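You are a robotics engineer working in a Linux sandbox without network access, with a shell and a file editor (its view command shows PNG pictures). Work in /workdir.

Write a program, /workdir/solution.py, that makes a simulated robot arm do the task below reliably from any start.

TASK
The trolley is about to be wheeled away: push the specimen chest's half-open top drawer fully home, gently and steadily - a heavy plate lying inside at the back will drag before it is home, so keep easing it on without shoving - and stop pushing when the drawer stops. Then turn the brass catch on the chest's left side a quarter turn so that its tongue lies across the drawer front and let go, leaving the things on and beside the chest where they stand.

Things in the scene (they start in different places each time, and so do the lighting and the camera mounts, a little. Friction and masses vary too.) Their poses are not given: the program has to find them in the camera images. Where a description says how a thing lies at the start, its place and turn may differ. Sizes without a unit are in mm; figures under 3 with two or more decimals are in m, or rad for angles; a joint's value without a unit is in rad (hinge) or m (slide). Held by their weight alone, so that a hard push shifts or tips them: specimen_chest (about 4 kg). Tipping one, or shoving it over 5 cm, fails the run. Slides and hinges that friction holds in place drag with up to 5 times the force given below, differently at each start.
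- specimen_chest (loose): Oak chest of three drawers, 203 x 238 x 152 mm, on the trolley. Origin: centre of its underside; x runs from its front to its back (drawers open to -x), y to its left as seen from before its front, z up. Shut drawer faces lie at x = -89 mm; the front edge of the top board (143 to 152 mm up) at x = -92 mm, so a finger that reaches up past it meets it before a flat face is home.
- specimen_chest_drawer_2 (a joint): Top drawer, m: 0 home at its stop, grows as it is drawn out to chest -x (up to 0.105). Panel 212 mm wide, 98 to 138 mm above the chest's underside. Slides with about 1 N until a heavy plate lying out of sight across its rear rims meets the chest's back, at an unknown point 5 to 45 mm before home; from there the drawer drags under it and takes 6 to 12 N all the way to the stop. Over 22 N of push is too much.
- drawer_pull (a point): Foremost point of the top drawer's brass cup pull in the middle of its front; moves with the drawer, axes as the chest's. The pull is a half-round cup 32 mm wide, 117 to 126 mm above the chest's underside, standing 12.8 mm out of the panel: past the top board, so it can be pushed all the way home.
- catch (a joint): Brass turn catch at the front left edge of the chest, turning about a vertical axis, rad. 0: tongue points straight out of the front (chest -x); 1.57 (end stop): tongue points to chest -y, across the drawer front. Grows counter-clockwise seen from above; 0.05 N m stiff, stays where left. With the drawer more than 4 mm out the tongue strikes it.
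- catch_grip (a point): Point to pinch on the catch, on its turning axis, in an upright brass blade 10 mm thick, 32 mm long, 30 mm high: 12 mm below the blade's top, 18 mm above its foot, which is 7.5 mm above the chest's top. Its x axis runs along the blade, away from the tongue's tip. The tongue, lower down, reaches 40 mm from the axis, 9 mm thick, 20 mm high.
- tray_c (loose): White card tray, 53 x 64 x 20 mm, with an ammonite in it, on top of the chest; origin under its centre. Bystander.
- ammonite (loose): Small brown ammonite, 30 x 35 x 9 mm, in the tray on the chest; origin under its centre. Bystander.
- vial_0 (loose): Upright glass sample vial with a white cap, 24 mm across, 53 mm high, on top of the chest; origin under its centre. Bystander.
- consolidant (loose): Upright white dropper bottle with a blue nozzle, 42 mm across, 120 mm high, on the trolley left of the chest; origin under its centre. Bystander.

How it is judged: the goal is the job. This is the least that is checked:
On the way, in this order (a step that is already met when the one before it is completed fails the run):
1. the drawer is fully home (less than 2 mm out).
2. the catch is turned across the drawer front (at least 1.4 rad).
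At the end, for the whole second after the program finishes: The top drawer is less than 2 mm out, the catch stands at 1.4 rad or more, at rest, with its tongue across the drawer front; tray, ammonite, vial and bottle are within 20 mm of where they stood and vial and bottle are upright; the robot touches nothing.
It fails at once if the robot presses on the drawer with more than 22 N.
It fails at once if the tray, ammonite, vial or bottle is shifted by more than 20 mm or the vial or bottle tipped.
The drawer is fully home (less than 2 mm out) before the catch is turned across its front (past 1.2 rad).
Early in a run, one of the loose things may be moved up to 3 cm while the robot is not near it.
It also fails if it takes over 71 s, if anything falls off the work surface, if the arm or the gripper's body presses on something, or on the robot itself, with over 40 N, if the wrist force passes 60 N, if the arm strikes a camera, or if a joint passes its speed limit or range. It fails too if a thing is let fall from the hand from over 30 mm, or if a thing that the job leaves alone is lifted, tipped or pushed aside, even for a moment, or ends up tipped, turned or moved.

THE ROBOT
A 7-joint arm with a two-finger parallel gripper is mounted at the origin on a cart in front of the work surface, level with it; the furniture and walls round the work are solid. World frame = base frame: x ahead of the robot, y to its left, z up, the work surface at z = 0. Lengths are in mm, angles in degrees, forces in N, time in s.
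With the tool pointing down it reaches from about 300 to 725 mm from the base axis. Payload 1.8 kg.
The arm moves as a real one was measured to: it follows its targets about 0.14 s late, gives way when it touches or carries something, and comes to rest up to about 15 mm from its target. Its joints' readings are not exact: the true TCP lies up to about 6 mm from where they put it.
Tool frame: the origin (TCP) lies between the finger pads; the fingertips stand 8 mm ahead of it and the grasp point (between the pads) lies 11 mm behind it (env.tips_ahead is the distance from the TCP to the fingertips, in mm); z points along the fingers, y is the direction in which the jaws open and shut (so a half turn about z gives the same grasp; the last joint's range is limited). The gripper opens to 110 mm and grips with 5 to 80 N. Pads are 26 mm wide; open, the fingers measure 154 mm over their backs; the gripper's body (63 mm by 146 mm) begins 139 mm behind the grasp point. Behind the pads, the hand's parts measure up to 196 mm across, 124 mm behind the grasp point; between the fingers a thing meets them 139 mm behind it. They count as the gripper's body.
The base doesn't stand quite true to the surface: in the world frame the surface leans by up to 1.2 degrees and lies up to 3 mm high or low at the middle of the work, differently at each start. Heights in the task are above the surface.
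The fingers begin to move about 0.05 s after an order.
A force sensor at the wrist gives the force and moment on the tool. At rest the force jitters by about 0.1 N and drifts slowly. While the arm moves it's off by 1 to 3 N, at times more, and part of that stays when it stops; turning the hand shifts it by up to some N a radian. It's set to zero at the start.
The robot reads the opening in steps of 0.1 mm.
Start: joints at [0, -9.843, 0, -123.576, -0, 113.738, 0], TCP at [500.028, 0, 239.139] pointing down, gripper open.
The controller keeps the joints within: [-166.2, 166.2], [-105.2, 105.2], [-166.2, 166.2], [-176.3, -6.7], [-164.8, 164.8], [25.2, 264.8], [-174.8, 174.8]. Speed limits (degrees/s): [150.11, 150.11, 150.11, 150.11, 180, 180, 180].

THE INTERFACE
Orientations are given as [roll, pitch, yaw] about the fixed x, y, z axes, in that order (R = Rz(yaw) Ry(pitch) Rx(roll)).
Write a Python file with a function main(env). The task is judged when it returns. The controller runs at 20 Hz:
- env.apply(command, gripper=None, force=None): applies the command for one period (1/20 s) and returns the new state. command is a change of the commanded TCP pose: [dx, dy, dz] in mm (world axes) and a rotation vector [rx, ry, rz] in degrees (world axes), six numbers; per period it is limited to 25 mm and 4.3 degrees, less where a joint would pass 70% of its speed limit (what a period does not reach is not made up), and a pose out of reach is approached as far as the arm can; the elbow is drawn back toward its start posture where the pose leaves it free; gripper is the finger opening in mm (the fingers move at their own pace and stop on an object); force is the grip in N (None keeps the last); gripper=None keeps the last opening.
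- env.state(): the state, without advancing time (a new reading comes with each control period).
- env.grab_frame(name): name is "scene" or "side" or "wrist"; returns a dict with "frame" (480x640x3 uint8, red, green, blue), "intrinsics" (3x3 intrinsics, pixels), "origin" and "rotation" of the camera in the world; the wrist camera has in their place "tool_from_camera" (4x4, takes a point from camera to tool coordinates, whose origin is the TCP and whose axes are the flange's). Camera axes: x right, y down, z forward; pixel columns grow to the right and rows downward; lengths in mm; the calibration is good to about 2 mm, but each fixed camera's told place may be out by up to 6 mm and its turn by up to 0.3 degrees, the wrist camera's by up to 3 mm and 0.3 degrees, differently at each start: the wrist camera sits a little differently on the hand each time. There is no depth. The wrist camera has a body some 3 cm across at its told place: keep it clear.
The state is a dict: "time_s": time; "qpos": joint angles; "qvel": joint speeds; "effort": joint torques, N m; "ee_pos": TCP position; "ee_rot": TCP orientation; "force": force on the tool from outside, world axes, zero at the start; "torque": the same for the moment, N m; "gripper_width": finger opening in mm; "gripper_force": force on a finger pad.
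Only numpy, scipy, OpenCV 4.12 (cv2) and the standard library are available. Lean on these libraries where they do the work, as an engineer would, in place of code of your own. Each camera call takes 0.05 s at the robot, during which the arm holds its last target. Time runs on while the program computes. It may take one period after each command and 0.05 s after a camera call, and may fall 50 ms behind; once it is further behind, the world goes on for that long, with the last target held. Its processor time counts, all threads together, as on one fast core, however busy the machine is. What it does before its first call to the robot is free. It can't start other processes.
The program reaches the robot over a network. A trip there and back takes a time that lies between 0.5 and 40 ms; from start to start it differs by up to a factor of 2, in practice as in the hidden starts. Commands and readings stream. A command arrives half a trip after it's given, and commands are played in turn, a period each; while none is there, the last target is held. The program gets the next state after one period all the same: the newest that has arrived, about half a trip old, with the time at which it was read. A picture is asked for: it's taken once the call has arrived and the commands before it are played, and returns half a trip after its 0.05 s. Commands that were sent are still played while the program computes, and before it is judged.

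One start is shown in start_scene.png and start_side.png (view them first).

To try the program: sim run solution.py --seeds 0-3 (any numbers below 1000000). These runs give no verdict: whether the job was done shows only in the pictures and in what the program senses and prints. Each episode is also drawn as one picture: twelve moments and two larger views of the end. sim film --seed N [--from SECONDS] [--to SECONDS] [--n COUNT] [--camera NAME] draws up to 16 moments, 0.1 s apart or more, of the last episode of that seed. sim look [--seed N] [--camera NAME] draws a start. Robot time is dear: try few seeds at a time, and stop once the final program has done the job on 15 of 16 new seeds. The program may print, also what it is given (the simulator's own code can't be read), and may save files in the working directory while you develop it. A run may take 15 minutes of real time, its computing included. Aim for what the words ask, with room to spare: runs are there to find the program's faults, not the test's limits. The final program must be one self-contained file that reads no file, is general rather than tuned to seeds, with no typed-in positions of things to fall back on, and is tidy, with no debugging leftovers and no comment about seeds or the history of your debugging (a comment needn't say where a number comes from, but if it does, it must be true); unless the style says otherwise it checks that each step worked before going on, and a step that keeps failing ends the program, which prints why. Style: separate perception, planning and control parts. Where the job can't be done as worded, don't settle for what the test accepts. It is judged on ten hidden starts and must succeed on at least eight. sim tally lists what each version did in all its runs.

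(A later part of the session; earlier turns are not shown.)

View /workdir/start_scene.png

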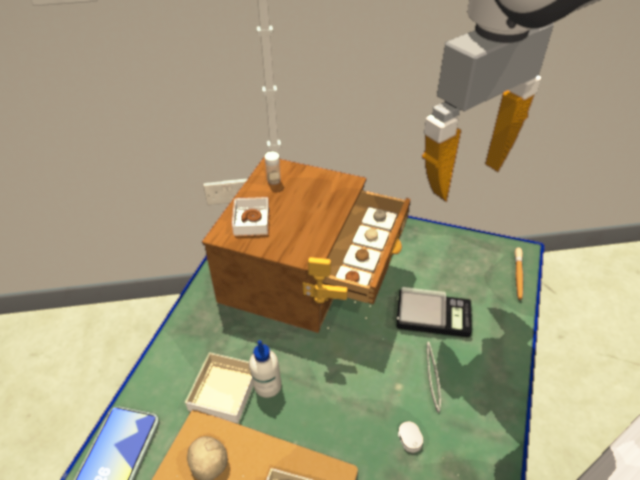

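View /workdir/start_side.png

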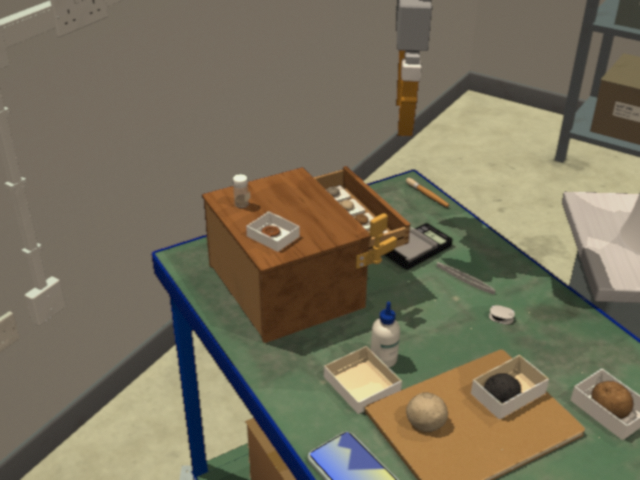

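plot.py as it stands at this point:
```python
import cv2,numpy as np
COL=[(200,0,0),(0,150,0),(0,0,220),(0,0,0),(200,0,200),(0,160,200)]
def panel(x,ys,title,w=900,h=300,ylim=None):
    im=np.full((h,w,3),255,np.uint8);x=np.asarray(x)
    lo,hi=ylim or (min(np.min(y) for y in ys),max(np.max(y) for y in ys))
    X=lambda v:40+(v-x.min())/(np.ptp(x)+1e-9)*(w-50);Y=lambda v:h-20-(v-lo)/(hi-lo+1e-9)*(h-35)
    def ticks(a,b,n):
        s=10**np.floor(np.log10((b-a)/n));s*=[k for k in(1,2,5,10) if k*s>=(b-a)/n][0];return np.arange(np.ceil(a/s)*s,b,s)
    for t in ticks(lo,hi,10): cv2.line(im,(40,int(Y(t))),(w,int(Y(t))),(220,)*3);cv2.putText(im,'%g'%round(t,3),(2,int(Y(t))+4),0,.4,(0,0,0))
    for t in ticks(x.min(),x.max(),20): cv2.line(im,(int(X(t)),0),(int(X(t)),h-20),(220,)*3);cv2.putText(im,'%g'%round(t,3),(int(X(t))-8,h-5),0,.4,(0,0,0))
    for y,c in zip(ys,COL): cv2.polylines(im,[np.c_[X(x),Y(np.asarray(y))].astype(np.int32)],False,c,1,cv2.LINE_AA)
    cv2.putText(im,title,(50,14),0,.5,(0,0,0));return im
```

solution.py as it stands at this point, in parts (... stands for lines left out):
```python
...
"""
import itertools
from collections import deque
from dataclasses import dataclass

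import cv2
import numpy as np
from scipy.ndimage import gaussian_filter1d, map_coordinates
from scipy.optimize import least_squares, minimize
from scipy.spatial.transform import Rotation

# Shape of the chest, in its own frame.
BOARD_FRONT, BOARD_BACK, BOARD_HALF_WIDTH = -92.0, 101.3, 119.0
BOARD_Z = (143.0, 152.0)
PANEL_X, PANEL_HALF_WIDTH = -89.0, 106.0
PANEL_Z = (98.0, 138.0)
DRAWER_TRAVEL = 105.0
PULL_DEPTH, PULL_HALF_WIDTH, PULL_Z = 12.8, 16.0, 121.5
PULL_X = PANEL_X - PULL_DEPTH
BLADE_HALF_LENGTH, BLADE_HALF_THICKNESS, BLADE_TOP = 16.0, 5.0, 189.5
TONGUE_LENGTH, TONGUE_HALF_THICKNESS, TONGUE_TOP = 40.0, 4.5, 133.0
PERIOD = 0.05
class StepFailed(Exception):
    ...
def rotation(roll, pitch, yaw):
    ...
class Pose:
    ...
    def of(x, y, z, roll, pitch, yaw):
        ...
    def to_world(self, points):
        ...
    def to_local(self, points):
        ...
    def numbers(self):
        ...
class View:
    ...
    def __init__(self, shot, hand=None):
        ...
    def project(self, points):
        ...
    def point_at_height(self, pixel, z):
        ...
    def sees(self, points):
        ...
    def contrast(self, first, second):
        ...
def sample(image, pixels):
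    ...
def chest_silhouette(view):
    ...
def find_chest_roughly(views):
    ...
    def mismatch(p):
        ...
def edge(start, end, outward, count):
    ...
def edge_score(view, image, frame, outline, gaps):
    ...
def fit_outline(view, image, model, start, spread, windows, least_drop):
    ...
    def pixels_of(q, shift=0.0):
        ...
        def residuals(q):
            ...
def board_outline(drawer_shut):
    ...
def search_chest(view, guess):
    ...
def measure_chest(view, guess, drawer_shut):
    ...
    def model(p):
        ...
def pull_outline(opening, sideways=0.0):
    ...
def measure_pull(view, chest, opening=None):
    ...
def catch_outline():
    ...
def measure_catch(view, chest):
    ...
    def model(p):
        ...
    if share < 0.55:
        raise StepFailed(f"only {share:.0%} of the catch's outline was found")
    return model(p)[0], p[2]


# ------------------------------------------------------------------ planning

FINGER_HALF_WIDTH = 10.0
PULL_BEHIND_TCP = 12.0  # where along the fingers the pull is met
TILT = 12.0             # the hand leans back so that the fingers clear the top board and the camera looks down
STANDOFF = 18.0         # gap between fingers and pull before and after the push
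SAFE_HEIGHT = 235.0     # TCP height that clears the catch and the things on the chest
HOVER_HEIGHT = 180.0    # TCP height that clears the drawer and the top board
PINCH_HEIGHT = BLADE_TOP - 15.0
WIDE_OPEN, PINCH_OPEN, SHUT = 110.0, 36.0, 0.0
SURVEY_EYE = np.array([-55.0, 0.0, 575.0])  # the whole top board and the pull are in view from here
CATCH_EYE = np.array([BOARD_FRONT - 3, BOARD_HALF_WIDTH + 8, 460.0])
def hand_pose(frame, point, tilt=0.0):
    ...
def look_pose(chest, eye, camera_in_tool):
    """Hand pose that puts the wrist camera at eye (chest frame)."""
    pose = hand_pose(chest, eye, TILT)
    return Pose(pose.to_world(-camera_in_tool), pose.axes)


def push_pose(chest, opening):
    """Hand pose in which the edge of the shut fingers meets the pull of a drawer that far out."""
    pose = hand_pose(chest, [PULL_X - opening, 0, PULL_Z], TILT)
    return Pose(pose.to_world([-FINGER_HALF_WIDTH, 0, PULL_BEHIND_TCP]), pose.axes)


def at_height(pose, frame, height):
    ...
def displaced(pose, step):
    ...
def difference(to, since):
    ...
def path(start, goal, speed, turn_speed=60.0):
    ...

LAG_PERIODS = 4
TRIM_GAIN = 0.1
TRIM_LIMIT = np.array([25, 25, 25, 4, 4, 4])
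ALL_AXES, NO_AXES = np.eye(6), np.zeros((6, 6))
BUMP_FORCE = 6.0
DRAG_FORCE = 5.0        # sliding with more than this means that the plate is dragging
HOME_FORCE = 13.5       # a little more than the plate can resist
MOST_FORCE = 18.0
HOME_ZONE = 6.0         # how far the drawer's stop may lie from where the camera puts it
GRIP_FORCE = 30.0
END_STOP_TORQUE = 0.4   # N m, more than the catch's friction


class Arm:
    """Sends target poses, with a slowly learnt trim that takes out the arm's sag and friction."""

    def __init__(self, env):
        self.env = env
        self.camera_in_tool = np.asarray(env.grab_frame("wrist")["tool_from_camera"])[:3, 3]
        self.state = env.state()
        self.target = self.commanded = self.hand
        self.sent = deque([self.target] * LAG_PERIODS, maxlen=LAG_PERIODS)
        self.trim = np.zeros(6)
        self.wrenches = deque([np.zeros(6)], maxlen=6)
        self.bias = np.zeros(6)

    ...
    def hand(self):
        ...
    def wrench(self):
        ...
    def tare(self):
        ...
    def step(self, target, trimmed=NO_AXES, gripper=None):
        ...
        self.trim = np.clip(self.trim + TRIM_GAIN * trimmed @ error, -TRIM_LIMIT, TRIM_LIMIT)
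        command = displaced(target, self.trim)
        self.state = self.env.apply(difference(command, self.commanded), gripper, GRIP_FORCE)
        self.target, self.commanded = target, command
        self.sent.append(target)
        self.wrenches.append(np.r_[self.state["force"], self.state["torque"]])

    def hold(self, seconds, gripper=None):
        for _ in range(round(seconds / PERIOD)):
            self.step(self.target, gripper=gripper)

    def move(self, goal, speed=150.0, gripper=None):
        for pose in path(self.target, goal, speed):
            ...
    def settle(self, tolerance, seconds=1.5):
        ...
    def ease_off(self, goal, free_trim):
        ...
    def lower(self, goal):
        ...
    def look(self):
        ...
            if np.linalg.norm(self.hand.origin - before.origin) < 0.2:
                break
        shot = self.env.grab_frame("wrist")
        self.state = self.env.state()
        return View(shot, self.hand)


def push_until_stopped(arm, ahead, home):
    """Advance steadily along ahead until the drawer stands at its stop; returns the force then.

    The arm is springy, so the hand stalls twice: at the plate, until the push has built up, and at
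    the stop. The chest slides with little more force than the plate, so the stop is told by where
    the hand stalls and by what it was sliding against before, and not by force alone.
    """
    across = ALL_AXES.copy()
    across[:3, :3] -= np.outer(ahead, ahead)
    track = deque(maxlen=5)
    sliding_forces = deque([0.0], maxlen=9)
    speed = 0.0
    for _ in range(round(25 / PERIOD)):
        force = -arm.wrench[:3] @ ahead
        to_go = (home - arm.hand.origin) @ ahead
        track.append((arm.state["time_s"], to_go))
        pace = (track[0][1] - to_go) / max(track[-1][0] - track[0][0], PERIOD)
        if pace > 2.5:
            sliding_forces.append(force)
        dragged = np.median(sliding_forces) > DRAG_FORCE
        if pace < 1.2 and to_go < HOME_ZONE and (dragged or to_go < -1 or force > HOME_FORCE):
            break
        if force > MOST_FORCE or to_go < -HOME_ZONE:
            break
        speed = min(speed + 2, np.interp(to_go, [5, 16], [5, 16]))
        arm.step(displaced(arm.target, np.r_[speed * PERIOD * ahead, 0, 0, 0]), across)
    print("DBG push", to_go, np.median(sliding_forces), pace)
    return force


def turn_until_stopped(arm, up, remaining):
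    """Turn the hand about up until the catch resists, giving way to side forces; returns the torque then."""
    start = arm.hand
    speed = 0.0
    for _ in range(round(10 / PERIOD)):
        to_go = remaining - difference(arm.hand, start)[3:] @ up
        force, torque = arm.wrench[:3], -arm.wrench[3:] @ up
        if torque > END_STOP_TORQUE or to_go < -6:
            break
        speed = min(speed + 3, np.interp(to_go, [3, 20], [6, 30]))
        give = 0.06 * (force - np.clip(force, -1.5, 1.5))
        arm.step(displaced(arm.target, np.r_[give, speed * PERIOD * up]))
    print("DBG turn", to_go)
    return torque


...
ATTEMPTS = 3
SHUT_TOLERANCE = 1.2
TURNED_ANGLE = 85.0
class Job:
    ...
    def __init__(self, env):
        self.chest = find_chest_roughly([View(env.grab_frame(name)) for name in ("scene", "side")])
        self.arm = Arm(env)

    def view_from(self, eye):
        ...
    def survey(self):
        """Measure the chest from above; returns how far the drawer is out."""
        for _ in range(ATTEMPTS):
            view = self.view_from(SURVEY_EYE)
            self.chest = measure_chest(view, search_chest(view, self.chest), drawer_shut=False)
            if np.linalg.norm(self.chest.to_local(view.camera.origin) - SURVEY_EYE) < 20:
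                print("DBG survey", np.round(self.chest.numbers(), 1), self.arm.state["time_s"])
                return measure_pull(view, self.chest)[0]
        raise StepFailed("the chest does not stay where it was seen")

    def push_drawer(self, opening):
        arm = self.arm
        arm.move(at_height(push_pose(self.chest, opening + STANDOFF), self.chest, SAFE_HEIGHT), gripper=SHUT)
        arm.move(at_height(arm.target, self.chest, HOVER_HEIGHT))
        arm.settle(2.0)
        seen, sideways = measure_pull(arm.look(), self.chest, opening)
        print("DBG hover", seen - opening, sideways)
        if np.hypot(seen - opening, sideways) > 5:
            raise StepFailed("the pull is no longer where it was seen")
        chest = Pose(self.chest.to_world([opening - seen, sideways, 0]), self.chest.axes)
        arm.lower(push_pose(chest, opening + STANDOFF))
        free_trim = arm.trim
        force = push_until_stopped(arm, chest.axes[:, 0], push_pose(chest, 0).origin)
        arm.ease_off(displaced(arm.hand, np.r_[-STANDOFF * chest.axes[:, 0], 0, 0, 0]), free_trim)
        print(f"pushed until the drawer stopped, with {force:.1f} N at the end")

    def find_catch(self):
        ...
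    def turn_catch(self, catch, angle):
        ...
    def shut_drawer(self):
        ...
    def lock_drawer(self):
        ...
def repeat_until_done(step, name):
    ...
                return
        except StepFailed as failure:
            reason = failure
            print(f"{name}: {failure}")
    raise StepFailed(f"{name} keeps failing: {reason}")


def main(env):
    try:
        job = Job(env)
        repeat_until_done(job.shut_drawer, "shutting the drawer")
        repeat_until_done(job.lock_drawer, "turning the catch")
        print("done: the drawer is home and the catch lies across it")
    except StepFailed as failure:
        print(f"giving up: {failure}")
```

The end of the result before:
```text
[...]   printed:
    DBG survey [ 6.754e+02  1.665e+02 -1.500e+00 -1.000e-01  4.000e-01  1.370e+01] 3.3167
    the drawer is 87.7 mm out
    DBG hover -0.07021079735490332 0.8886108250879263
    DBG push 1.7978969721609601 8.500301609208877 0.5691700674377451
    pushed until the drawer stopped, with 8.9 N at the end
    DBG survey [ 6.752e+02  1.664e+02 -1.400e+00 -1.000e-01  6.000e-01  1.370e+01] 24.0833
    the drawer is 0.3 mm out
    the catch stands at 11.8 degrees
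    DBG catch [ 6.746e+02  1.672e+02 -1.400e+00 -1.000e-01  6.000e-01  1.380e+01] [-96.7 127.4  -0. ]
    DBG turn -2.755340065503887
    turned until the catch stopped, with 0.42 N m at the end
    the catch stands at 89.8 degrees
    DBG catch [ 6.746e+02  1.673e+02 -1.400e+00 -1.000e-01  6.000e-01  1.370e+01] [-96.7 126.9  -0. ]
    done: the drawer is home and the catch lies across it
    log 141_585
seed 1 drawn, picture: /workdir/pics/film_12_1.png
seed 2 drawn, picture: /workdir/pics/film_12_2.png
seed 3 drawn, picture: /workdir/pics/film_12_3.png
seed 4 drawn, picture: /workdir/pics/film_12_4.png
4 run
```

```bash
cd /workdir; cat > an3.py <<'E'
import pickle,sys
from solution import *
from plot import *
rows=[]
for k in sys.argv[1:]:
    L=pickle.load(open('data/r_%s.pkl'%k,'rb'))
    W=[View(f,Pose.of(*s['ee_pos'],*s['ee_rot'])) for n,f,s in L['fr'] if n=='wrist']
    c=find_chest_roughly([View(f) for n,f,s in L['fr'][:2]]);c=measure_chest(W[1],search_chest(W[1],c),False)
    t=np.array([s['time_s'] for _,s in L['st']]);P=c.to_local([s['ee_pos'] for _,s in L['st']])-c.to_local(push_pose(c,0).origin)
    F=np.array([s['force'] for _,s in L['st']])@c.axes
    m=(P[:,2]<8)&(t<28);i=np.flatnonzero(m);m[:]=0;m[i[0]:i[-1]]=1
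    v=np.gradient(P[:,0],t+np.arange(len(t))*1e-6)
    rows.append(np.hstack([panel(t[m],(-F[m]).T,k+' force',w=640),panel(t[m],[v[m]],'v',ylim=(-2,25),w=640),panel(t[m],[P[m,0],P[m,1],P[m,2]],'xyz',ylim=(-12,6),w=640)]))
cv2.imwrite('m.png',np.vstack(rows))
E
python3 an3.py 149_579 113_549 110_567 141_585
```

View /workdir/m.png

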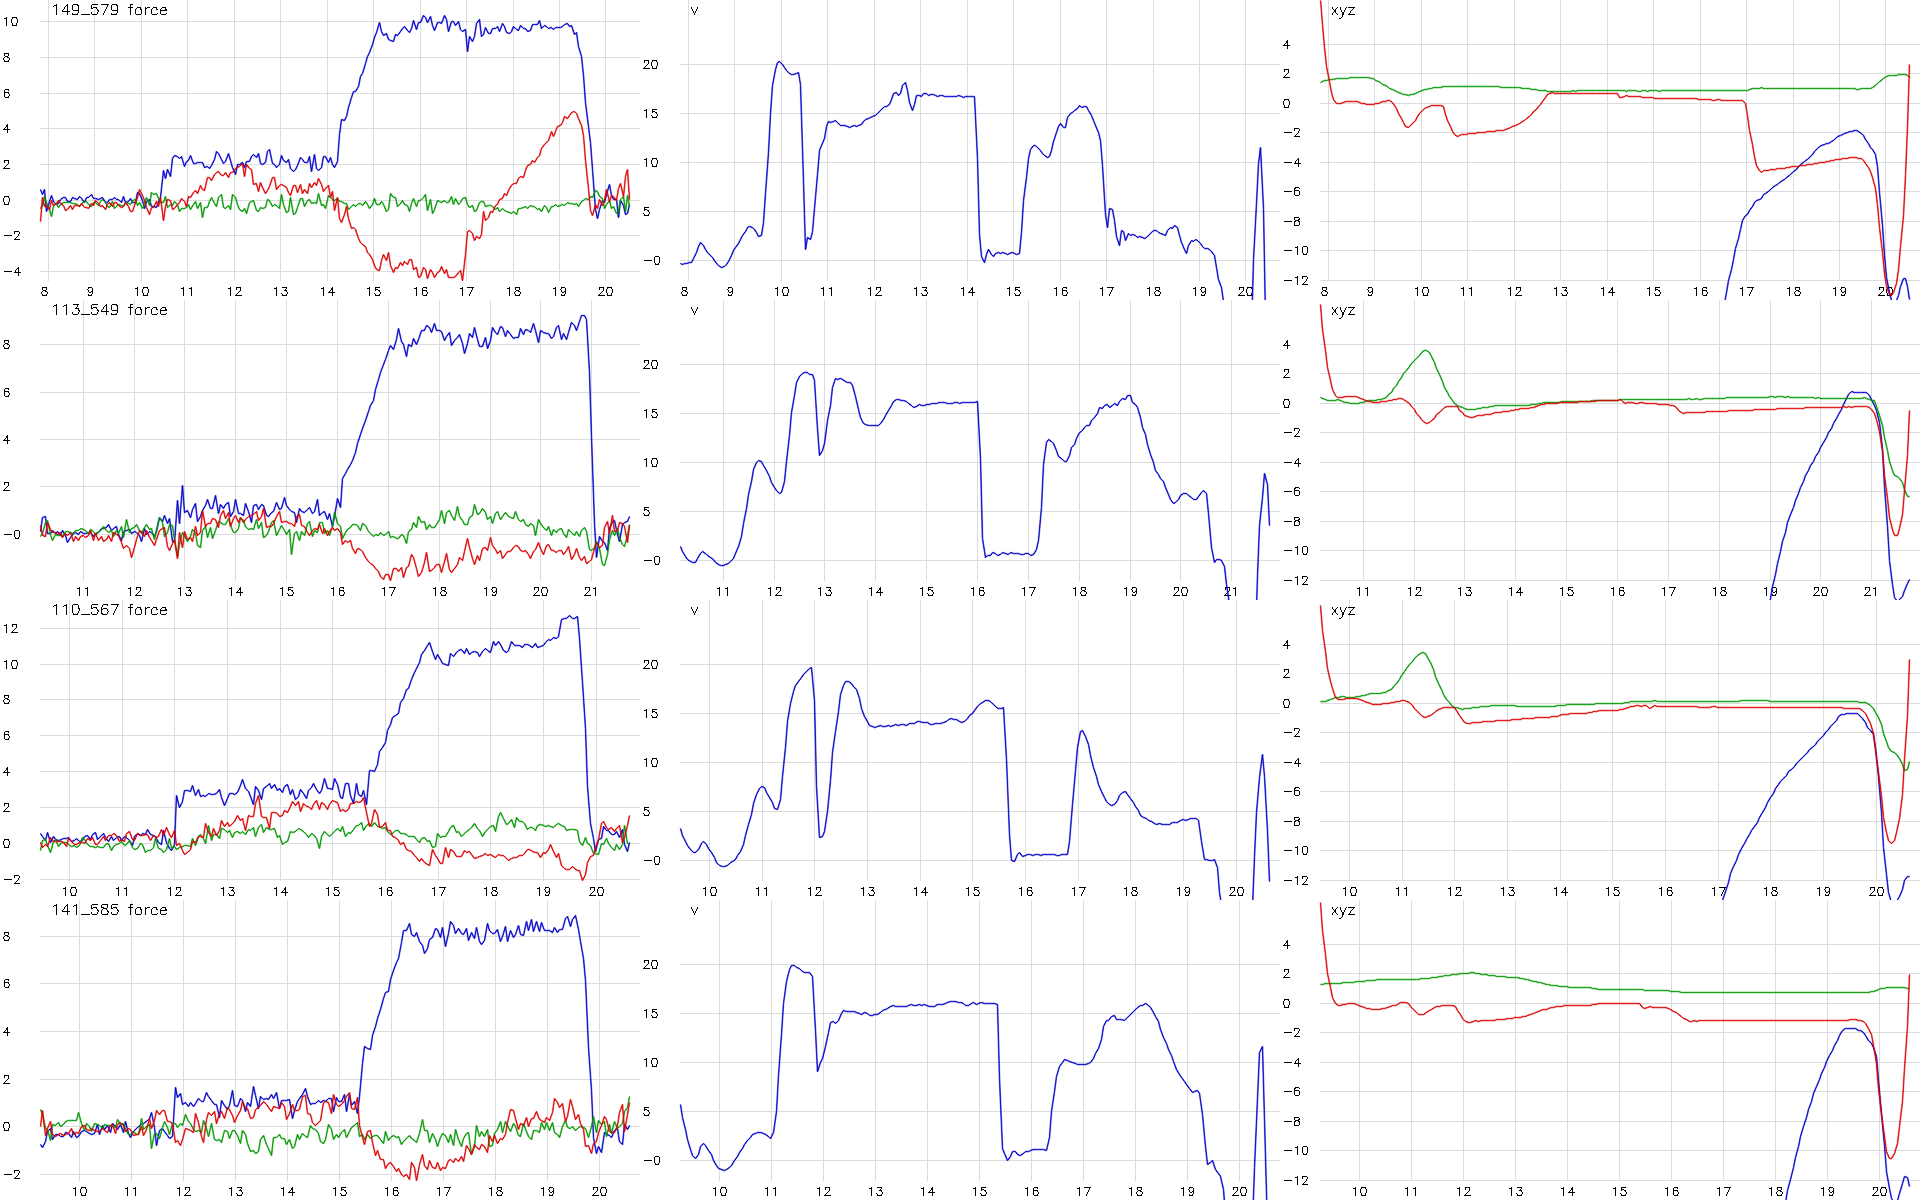

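```bash
cd /workdir; python3 - <<'E'
s=open('solution.py').read()
a=s.index("    across = ALL_AXES.copy()");b=s.index("def turn_until_stopped")
s=s[:a]+'''    ahead, up = chest.axes[:, 0], chest.axes[:, 2]
    home = push_pose(chest, 0).origin
    across = np.eye(3) - np.outer(ahead, ahead)
    track = deque(maxlen=9)
    sliding_forces = deque([0.0], maxlen=15)
    speed = 0.0
    for _ in range(round(25 / PERIOD)):
        force = -arm.wrench[:3] @ ahead
        to_go = (home - arm.hand.origin) @ ahead
        track.append((arm.state["time_s"], to_go))
        pace = (track[0][1] - to_go) / max(track[-1][0] - track[0][0], PERIOD)
        if pace > 2.5:
            sliding_forces.append(force)
        dragged = np.median(sliding_forces) > DRAG_FORCE
        stopped = pace < STALL_PACE and to_go < HOME_ZONE and (dragged or to_go < -1 or force > HOME_FORCE)
        if stopped or force > MOST_FORCE or to_go < -HOME_ZONE:
            break
        speed = min(speed + 2, np.interp(to_go, [5, 16], [5, 16]))
        target = displaced(arm.target, np.r_[speed * PERIOD * ahead, 0, 0, 0])
        if force < DRAG_FORCE:
            arm.step(target, block_diag(across, np.eye(3)))
        else:
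            # Friction now holds the fingers on the pull: give way across the push, bearing down lightly.
            arm.give_way(0.12 * across @ (arm.wrench[:3] - BEAR_DOWN_FORCE * up))
            arm.step(target, block_diag(np.zeros((3, 3)), np.eye(3)))
    print("DBG push", np.round([to_go, np.median(sliding_forces), pace], 2))
    return force


'''+s[b:]
s=s.replace('''def push_until_stopped(arm, ahead, home):
    """Advance steadily along ahead''','''def push_until_stopped(arm, chest):
    """Advance steadily along the chest's x axis''').replace("until the drawer stands at its stop; returns the force then.","until the drawer stops; returns the force then.")
s=s.replace("push_until_stopped(arm, chest.axes[:, 0], push_pose(chest, 0).origin)","push_until_stopped(arm, chest)")
s=s.replace("np.r_[-STANDOFF * chest.axes[:, 0], 0, 0, 0]","np.r_[chest.axes @ [-STANDOFF, 0, STANDOFF / 2], 0, 0, 0]")
s=s.replace("from scipy.ndimage","from scipy.linalg import block_diag\nfrom scipy.ndimage")
s=s.replace("MOST_FORCE = 18.0\n","MOST_FORCE = 18.0\nBEAR_DOWN_FORCE = 1.0\nSTALL_PACE = 0.7        # mm/s\n")
s=s.replace('''    def hold(self, seconds''','''    def give_way(self, shift):
        self.trim = self.trim + np.r_[shift, 0, 0, 0]

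    def hold(self, seconds''')
s=s.replace('''        self.chest = find_chest_roughly([View(env.grab_frame(name)) for name in ("scene", "side")])
        self.arm = Arm(env)
''','''        self.env = env
        self.chest = self.rough_chest()
        self.arm = Arm(env)

    def rough_chest(self):
        return find_chest_roughly([View(self.env.grab_frame(name)) for name in ("scene", "side")])
''')
s=s.replace('''            self.chest = measure_chest(view, search_chest(view, self.chest), drawer_shut=False)
''','''            try:
                self.chest = measure_chest(view, search_chest(view, self.chest), drawer_shut=False)
            except StepFailed:
                self.chest = self.rough_chest()
                raise
''')
s=s.replace("def main(env):\n","def main(env):\n    np.set_printoptions(suppress=True)  # DBG\n")
open('solution.py','w').write(s)
E
cat > t3.py <<'E'
import pickle,glob
from solution import *
np.set_printoptions(precision=1,suppress=True)
rng=np.random.default_rng(0)
for k in ('149_579','113_549','110_567','141_585'):
    L=pickle.load(open('data/r_%s.pkl'%k,'rb'))
    W=[View(f,Pose.of(*s['ee_pos'],*s['ee_rot'])) for n,f,s in L['fr'] if n=='wrist']
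    r=find_chest_roughly([View(f) for n,f,s in L['fr'][:2]]);c=measure_chest(W[1],search_chest(W[1],r),False)
    e=[];acc=0
    for i in range(12):
        a=i*np.pi/6;g=Pose(r.origin+30*np.array([np.cos(a),np.sin(a),0]),r.axes@rotation(0,0,rng.uniform(-10,10)))
        try: e.append(np.linalg.norm(measure_chest(W[1],search_chest(W[1],g),False).origin-c.origin))
        except StepFailed: e.append(-1)
    o=measure_pull(W[1],c)[0]
    for i in range(100):
        a=rng.uniform(0,6.3);m=rng.uniform(7,30);g=Pose(c.origin+m*np.array([np.cos(a),np.sin(a),0]),c.axes)
        try:
            p=measure_pull(W[2],g,o);acc+=np.hypot(p[0]-o,p[1])<=5
        except StepFailed: pass
    print(k,difference(r,c),np.array(e),'hover false accepts',acc)
E
python3 t3.py; cat solution.py wrap.txt > dev.py; sim run dev.py --seeds 1,5,6,7 | tee out.txt; python3 an3.py $(awk '/ log /{print $2}' out.txt)
```

View /workdir/m.png

```text
149_579 [ 0.4 -8.2  2.7 -0.  -1.1 -0.9] [0.  0.1 0.  0.1 0.1 0.1 0.1 0.  0.1 0.1 0.1 0.1] hover false accepts 0
113_549 [ 1.8  3.2  2.5 -0.2  0.  -0.6] [0.  0.1 0.  0.  0.1 0.  0.1 0.  0.1 0.  0.  0. ] hover false accepts 0
110_567 [ -0.8 -11.5   1.6  -0.1   1.3  -2.8] [0.  0.1 0.1 0.1 0.1 0.1 0.1 0.  0.1 0.1 0.1 0. ] hover false accepts 0
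141_585 [-1.8 -9.7  1.5  0.2 -0.4 -0.7] [0.1 0.1 0.1 0.1 0.1 0.  0.1 0.1 0.1 0.1 0.  0.1] hover false accepts 0
seed 1: ran (41.98 s, 0.61 s of it while the program computed)
  peaks (forces smoothed over 0.04 s; joint_speed as a share of its limit): {'wrist_N': 12.01, 'joint_speed': 0.42}
  printed:
    DBG survey [670.7 125.1  -2.7   0.2   1.1   7.9] 3.1333
    the drawer is 83.9 mm out
    DBG hover 0.27610799997950153 0.8307572333636796
    DBG push [0.19 9.68 0.13]
    pushed until the drawer stopped, with 11.4 N at the end
    DBG survey [670.5 125.1  -2.7   0.2   1.3   8. ] 23.1167
    the drawer is 0.3 mm out
    the catch stands at 8.2 degrees
    DBG catch [669.5 125.8  -2.7   0.2   1.3   7.9] [-96.9 127.5   0. ]
    DBG turn -2.5589801531701966
    turned until the catch stopped, with 0.41 N m at the end
    the catch stands at 90.5 degrees
    DBG catch [669.5 126.1  -2.6   0.2   1.3   7.8] [-96.9 127.2   0. ]
    done: the drawer is home and the catch lies across it
    log 149_579
seed 5: ran (42.44 s, 0.57 s of it while the program computed)
  peaks (forces smoothed over 0.04 s; joint_speed as a share of its limit): {'wrist_N': 14.73, 'joint_speed': 0.46}
  printed:
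    DBG survey [697.  153.7  -4.1   0.8   0.    5.8] 3.5083
    the drawer is 79.5 mm out
    DBG hover 0.2939828433838301 0.2961133584492155
    DBG push [ 3.73 12.92  0.39]
    pushed until the drawer stopped, with 14.5 N at the end
    DBG survey [696.7 154.1  -4.    0.9   0.1   5.8] 24.6917
    the drawer is 0.1 mm out
    the catch stands at 3.4 degrees
    DBG catch [695.2 154.9  -3.9   0.9   0.1   5.8] [-96.8 127.2   0. ]
    DBG turn -3.111522284224847
    turned until the catch stopped, with 0.41 N m at the end
    the catch stands at 90.2 degrees
    DBG catch [695.2 154.8  -3.8   0.9   0.1   5.9] [-96.6 127.1   0. ]
    done: the drawer is home and the catch lies across it
    log 127_574
seed 6: ran (41.38 s, 0.56 s of it while the program computed)
  peaks (forces smoothed over 0.04 s; joint_speed as a share of its limit): {'wrist_N': 12.45, 'joint_speed': 0.42}
  printed:
    DBG survey [662.8 152.1   1.9   0.2   0.5  16.4] 3.2083
    the drawer is 80.9 mm out
    DBG hover -0.13518175086750261 0.38510539755088063
    DBG push [ 0.82 10.01  0.27]
    pushed until the drawer stopped, with 12.3 N at the end
    DBG survey [662.7 152.    1.8   0.3   0.6  16.5] 22.9917
    the drawer is 0.2 mm out
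    the catch stands at 1.4 degrees
    DBG catch [662.1 152.9   1.8   0.3   0.6  16.5] [-96.8 127.1  -0. ]
    DBG turn -2.4446684902839166
    turned until the catch stopped, with 0.43 N m at the end
    the catch stands at 89.9 degrees
    DBG catch [662.  152.8   1.9   0.3   0.6  16.5] [-96.6 126.9   0. ]
    done: the drawer is home and the catch lies across it
    log 149_585
seed 7: ran (43.32 s, 0.54 s of it while the program computed)
  peaks (forces smoothed over 0.04 s; joint_speed as a share of its limit): {'wrist_N': 11.7, 'joint_speed': 0.35}
  printed:
    DBG survey [667.8 175.4  -0.1   0.   -0.7  46.2] 3.3667
    the drawer is 73.7 mm out
    DBG hover -0.3025385117043271 1.2805339564925016
    DBG push [ 0.53 10.07  0.5 ]
    pushed until the drawer stopped, with 11.4 N at the end
    DBG survey [667.7 175.3  -0.1   0.1  -0.7  46.2] 24.5833
    the drawer is 0.2 mm out
    the catch stands at 7.2 degrees
    DBG catch [667.  176.2  -0.1   0.1  -0.7  46.3] [-96.8 127.4   0. ]
    DBG turn -2.3304255926353363
    turned until the catch stopped, with 0.41 N m at the end
    the catch stands at 90.1 degrees
    DBG catch [667.1 176.1  -0.    0.1  -0.7  46.3] [-96.7 127.2   0. ]
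    done: the drawer is home and the catch lies across it
    log 99_554
seed 1 drawn, picture: /workdir/pics/film_16_1.png
seed 5 drawn, picture: /workdir/pics/film_16_5.png
seed 6 drawn, picture: /workdir/pics/film_16_6.png
seed 7 drawn, picture: /workdir/pics/film_16_7.png
4 run
```

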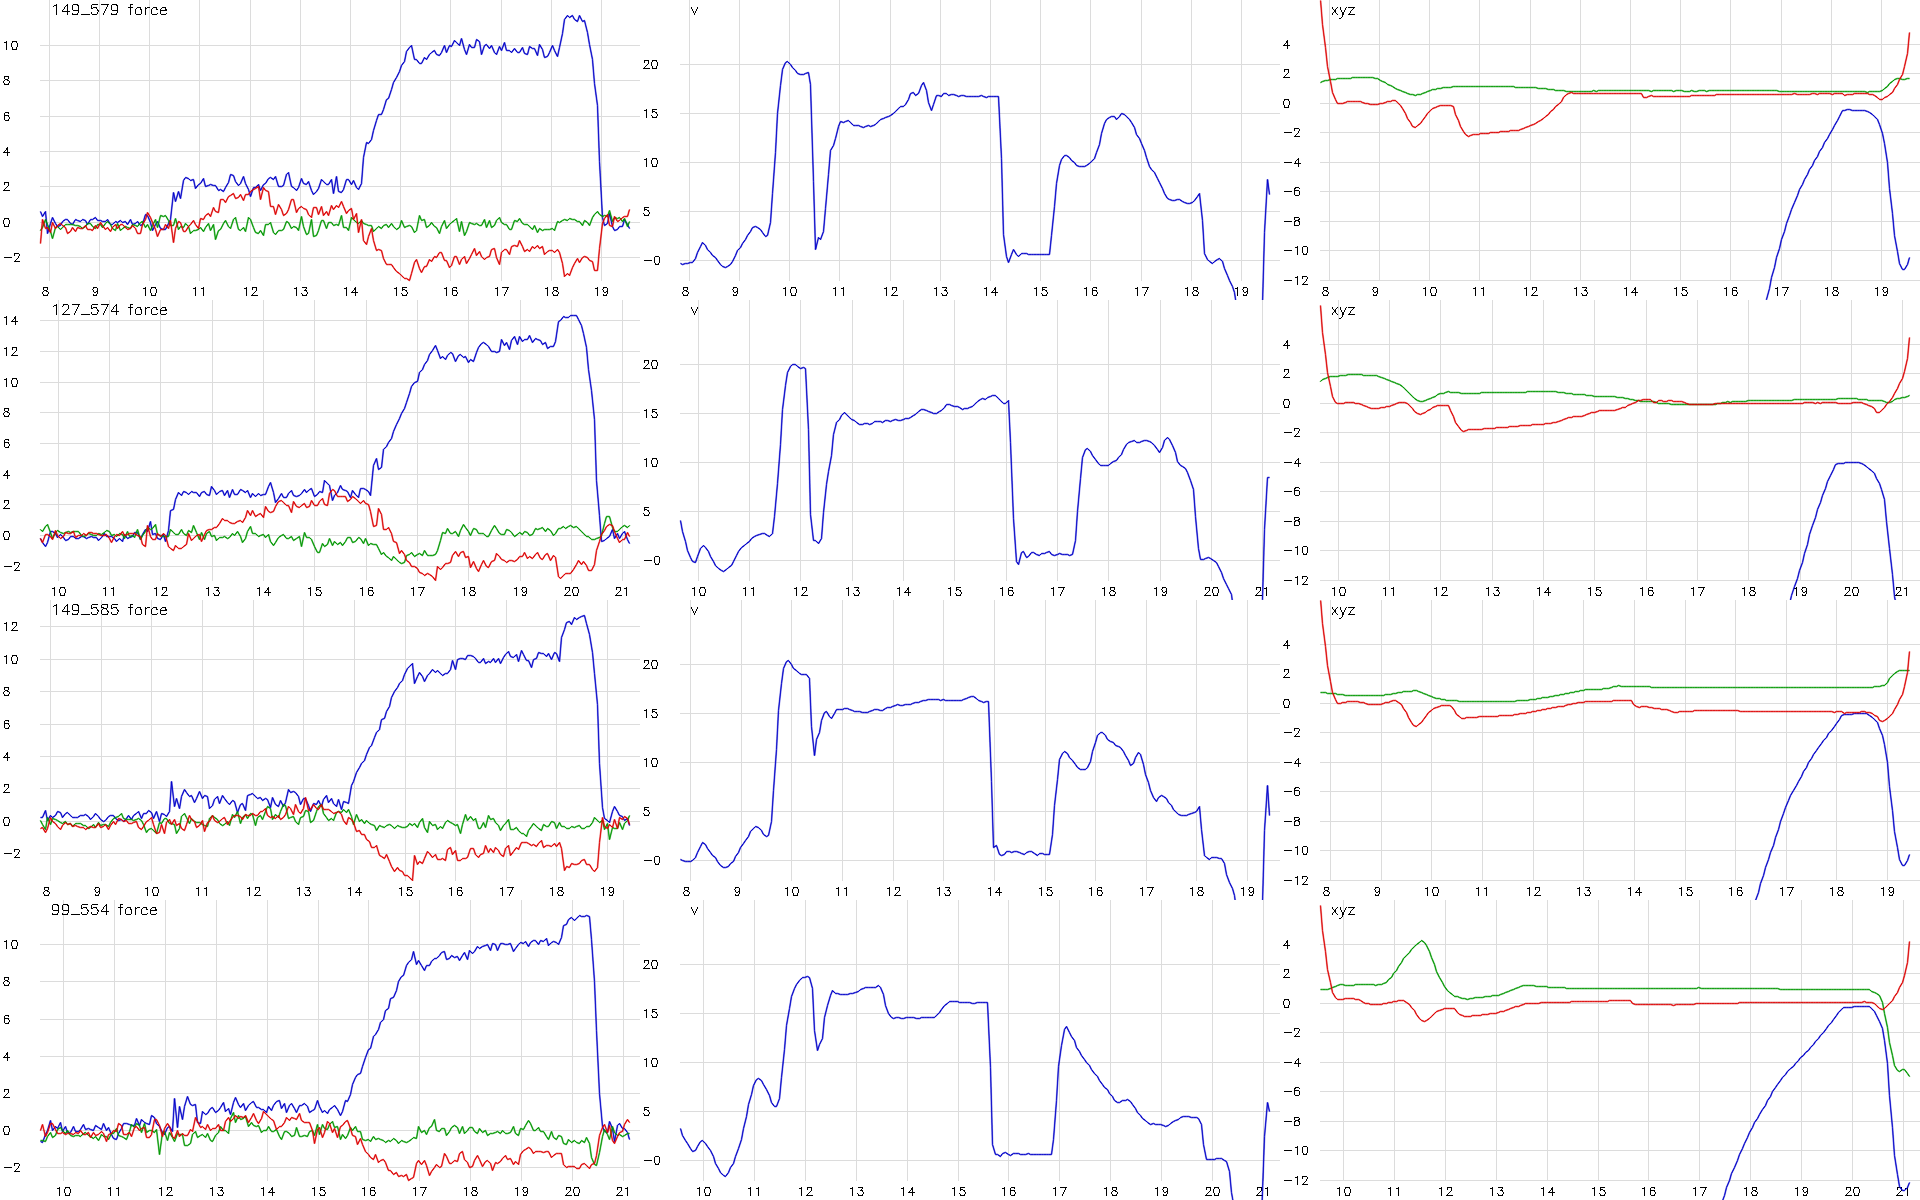

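```bash
cd /workdir; python3 - <<'E'
s=open('solution.py').read()
def rep(a,b):
    global s
    assert a in s,a
    s=s.replace(a,b)
rep("TILT = 12.0             # the hand leans back so that the fingers clear the top board and the camera looks down","PUSH_TILT = 5.0         # the hand leans back so that the fingers clear the top board\nLOOK_TILT = 12.0        # the wrist camera then looks about straight down")
rep("eye, TILT)","eye, LOOK_TILT)");rep("PULL_Z], TILT)","PULL_Z], PUSH_TILT)")
rep("FINGER_HALF_WIDTH = 10.0","FINGER_HALF_WIDTH = 11.0")
rep("HOME_FORCE = 13.5       # a little more than the plate can resist\n","")
rep("MOST_FORCE = 18.0\nBEAR_DOWN_FORCE = 1.0\n","MOST_FORCE = 17.0\nBEAR_DOWN_SHARE = 0.35  # of the push; the added weight helps the chest to stay where it stands\n")
rep("HOME_ZONE = 6.0         # how far the drawer's stop may lie from where the camera puts it","HOME_ZONE = (-6.0, 9.0)  # distances to go, by the camera, within which the drawer's stop may be met")
a=s.index("    track = deque(maxlen=9)");b=s.index('    print("DBG push"')
s=s[:a]+'''    track = deque([(arm.state["time_s"], (home - arm.hand.origin) @ ahead)] * 9, maxlen=9)
    sliding_forces = deque([0.0], maxlen=9)

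    def pace(periods):
        (then, far), (now, near) = track[-1 - periods], track[-1]
        return (far - near) / max(now - then, PERIOD)

    speed = 0.0
    for _ in range(round(25 / PERIOD)):
        force = -arm.wrench[:3] @ ahead
        to_go = (home - arm.hand.origin) @ ahead
        track.append((arm.state["time_s"], to_go))
        if pace(2) > SLIDING_PACE:
            sliding_forces.append(force)
        dragged = np.median(sliding_forces) > DRAG_FORCE
        stopped = pace(8) < STALL_PACE and to_go < (HOME_ZONE[1] if dragged else -1)
        if stopped or force > MOST_FORCE or to_go < HOME_ZONE[0]:
            break
        speed = min(speed + 2, np.interp(to_go, [6, 20], [4, 16]))
        target = displaced(arm.target, np.r_[speed * PERIOD * ahead, 0, 0, 0])
        if force < DRAG_FORCE:
            arm.step(target, block_diag(across, np.eye(3)))
        else:
            # Friction now holds the fingers on the pull, so forces are steered across the push, not places.
            sunk = max(0.0, (home - arm.hand.origin) @ up - 1.5)
            bear_down = max(0.0, BEAR_DOWN_SHARE * force - 1.5 * sunk)
            arm.give_way(0.12 * across @ (arm.wrench[:3] - bear_down * up))
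            arm.step(target, block_diag(np.zeros((3, 3)), np.eye(3)))
'''+s[b:]
rep("np.median(sliding_forces), pace]","np.median(sliding_forces), pace(8)]")
rep("STALL_PACE = 0.7        # mm/s","STALL_PACE, SLIDING_PACE = 0.7, 2.0  # mm/s")
open('solution.py','w').write(s)
E
cat solution.py wrap.txt > dev.py; sim run dev.py --seeds 1,5,8,9 | tee out.txt | grep -v "DBG turn\|DBG catch\|drawn"; python3 an3.py $(awk '/ log /{print $2}' out.txt)
```

View /workdir/m.png

```text
seed 1: ran (42.81 s, 0.54 s of it while the program computed)
  peaks (forces smoothed over 0.04 s; joint_speed as a share of its limit): {'wrist_N': 11.54, 'joint_speed': 0.43}
  printed:
    DBG survey [670.7 125.1  -2.7   0.2   1.1   7.9] 3.1333
    the drawer is 83.9 mm out
    DBG hover 0.18839264653090027 0.6169214334089274
    DBG push [-0.82  9.94  0.63]
    pushed until the drawer stopped, with 10.7 N at the end
    DBG survey [670.6 125.1  -2.6   0.2   1.2   7.9] 24.9
    the drawer is 0.2 mm out
    the catch stands at 8.1 degrees
    turned until the catch stopped, with 0.40 N m at the end
    the catch stands at 90.2 degrees
    done: the drawer is home and the catch lies across it
    log 149_579
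seed 5: ran (43.0 s, 0.53 s of it while the program computed)
  peaks (forces smoothed over 0.04 s; joint_speed as a share of its limit): {'wrist_N': 14.89, 'joint_speed': 0.47}
  printed:
    DBG survey [697.  153.7  -4.1   0.8   0.    5.8] 3.5083
    the drawer is 79.5 mm out
    DBG hover 0.2726410735687921 0.19802780356513017
    DBG push [ 2.64 12.98  0.08]
    pushed until the drawer stopped, with 14.1 N at the end
    DBG survey [696.9 154.   -4.    0.9   0.    5.8] 25.2167
    the drawer is 0.1 mm out
    the catch stands at 3.2 degrees
    turned until the catch stopped, with 0.42 N m at the end
    the catch stands at 90.3 degrees
    done: the drawer is home and the catch lies across it
    log 127_574
seed 8: ran (41.63 s, 0.52 s of it while the program computed)
  peaks (forces smoothed over 0.04 s; joint_speed as a share of its limit): {'wrist_N': 9.5, 'joint_speed': 0.42}
  printed:
    DBG survey [654.  213.8  -1.9  -0.    0.2  21. ] 3.6
    the drawer is 88.4 mm out
    DBG hover -0.00459296191323233 0.407854887760443
    DBG push [-0.25  8.07  0.55]
    pushed until the drawer stopped, with 9.2 N at the end
    DBG survey [653.8 213.4  -1.8  -0.1   0.3  21. ] 23.45
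    the drawer is 0.3 mm out
    the catch stands at 5.9 degrees
    turned until the catch stopped, with 0.41 N m at the end
    the catch stands at 90.1 degrees
    done: the drawer is home and the catch lies across it
    log 111_581
seed 9: ran (43.23 s, 0.52 s of it while the program computed)
  peaks (forces smoothed over 0.04 s; joint_speed as a share of its limit): {'wrist_N': 13.31, 'joint_speed': 0.4}
  printed:
    DBG survey [633.3 177.2  -1.4  -0.2   0.5  17.5] 3.35
    the drawer is 72.5 mm out
    DBG hover 0.6380438359961147 0.6457066199220576
    DBG push [ 0.57 10.75  0.36]
    pushed until the drawer stopped, with 12.1 N at the end
    DBG survey [633.2 177.   -1.4  -0.3   0.5  17.5] 24.1167
    the drawer is 0.3 mm out
    the catch stands at 10.1 degrees
    turned until the catch stopped, with 0.40 N m at the end
    the catch stands at 89.9 degrees
    done: the drawer is home and the catch lies across it
    log 127_597
4 run
```

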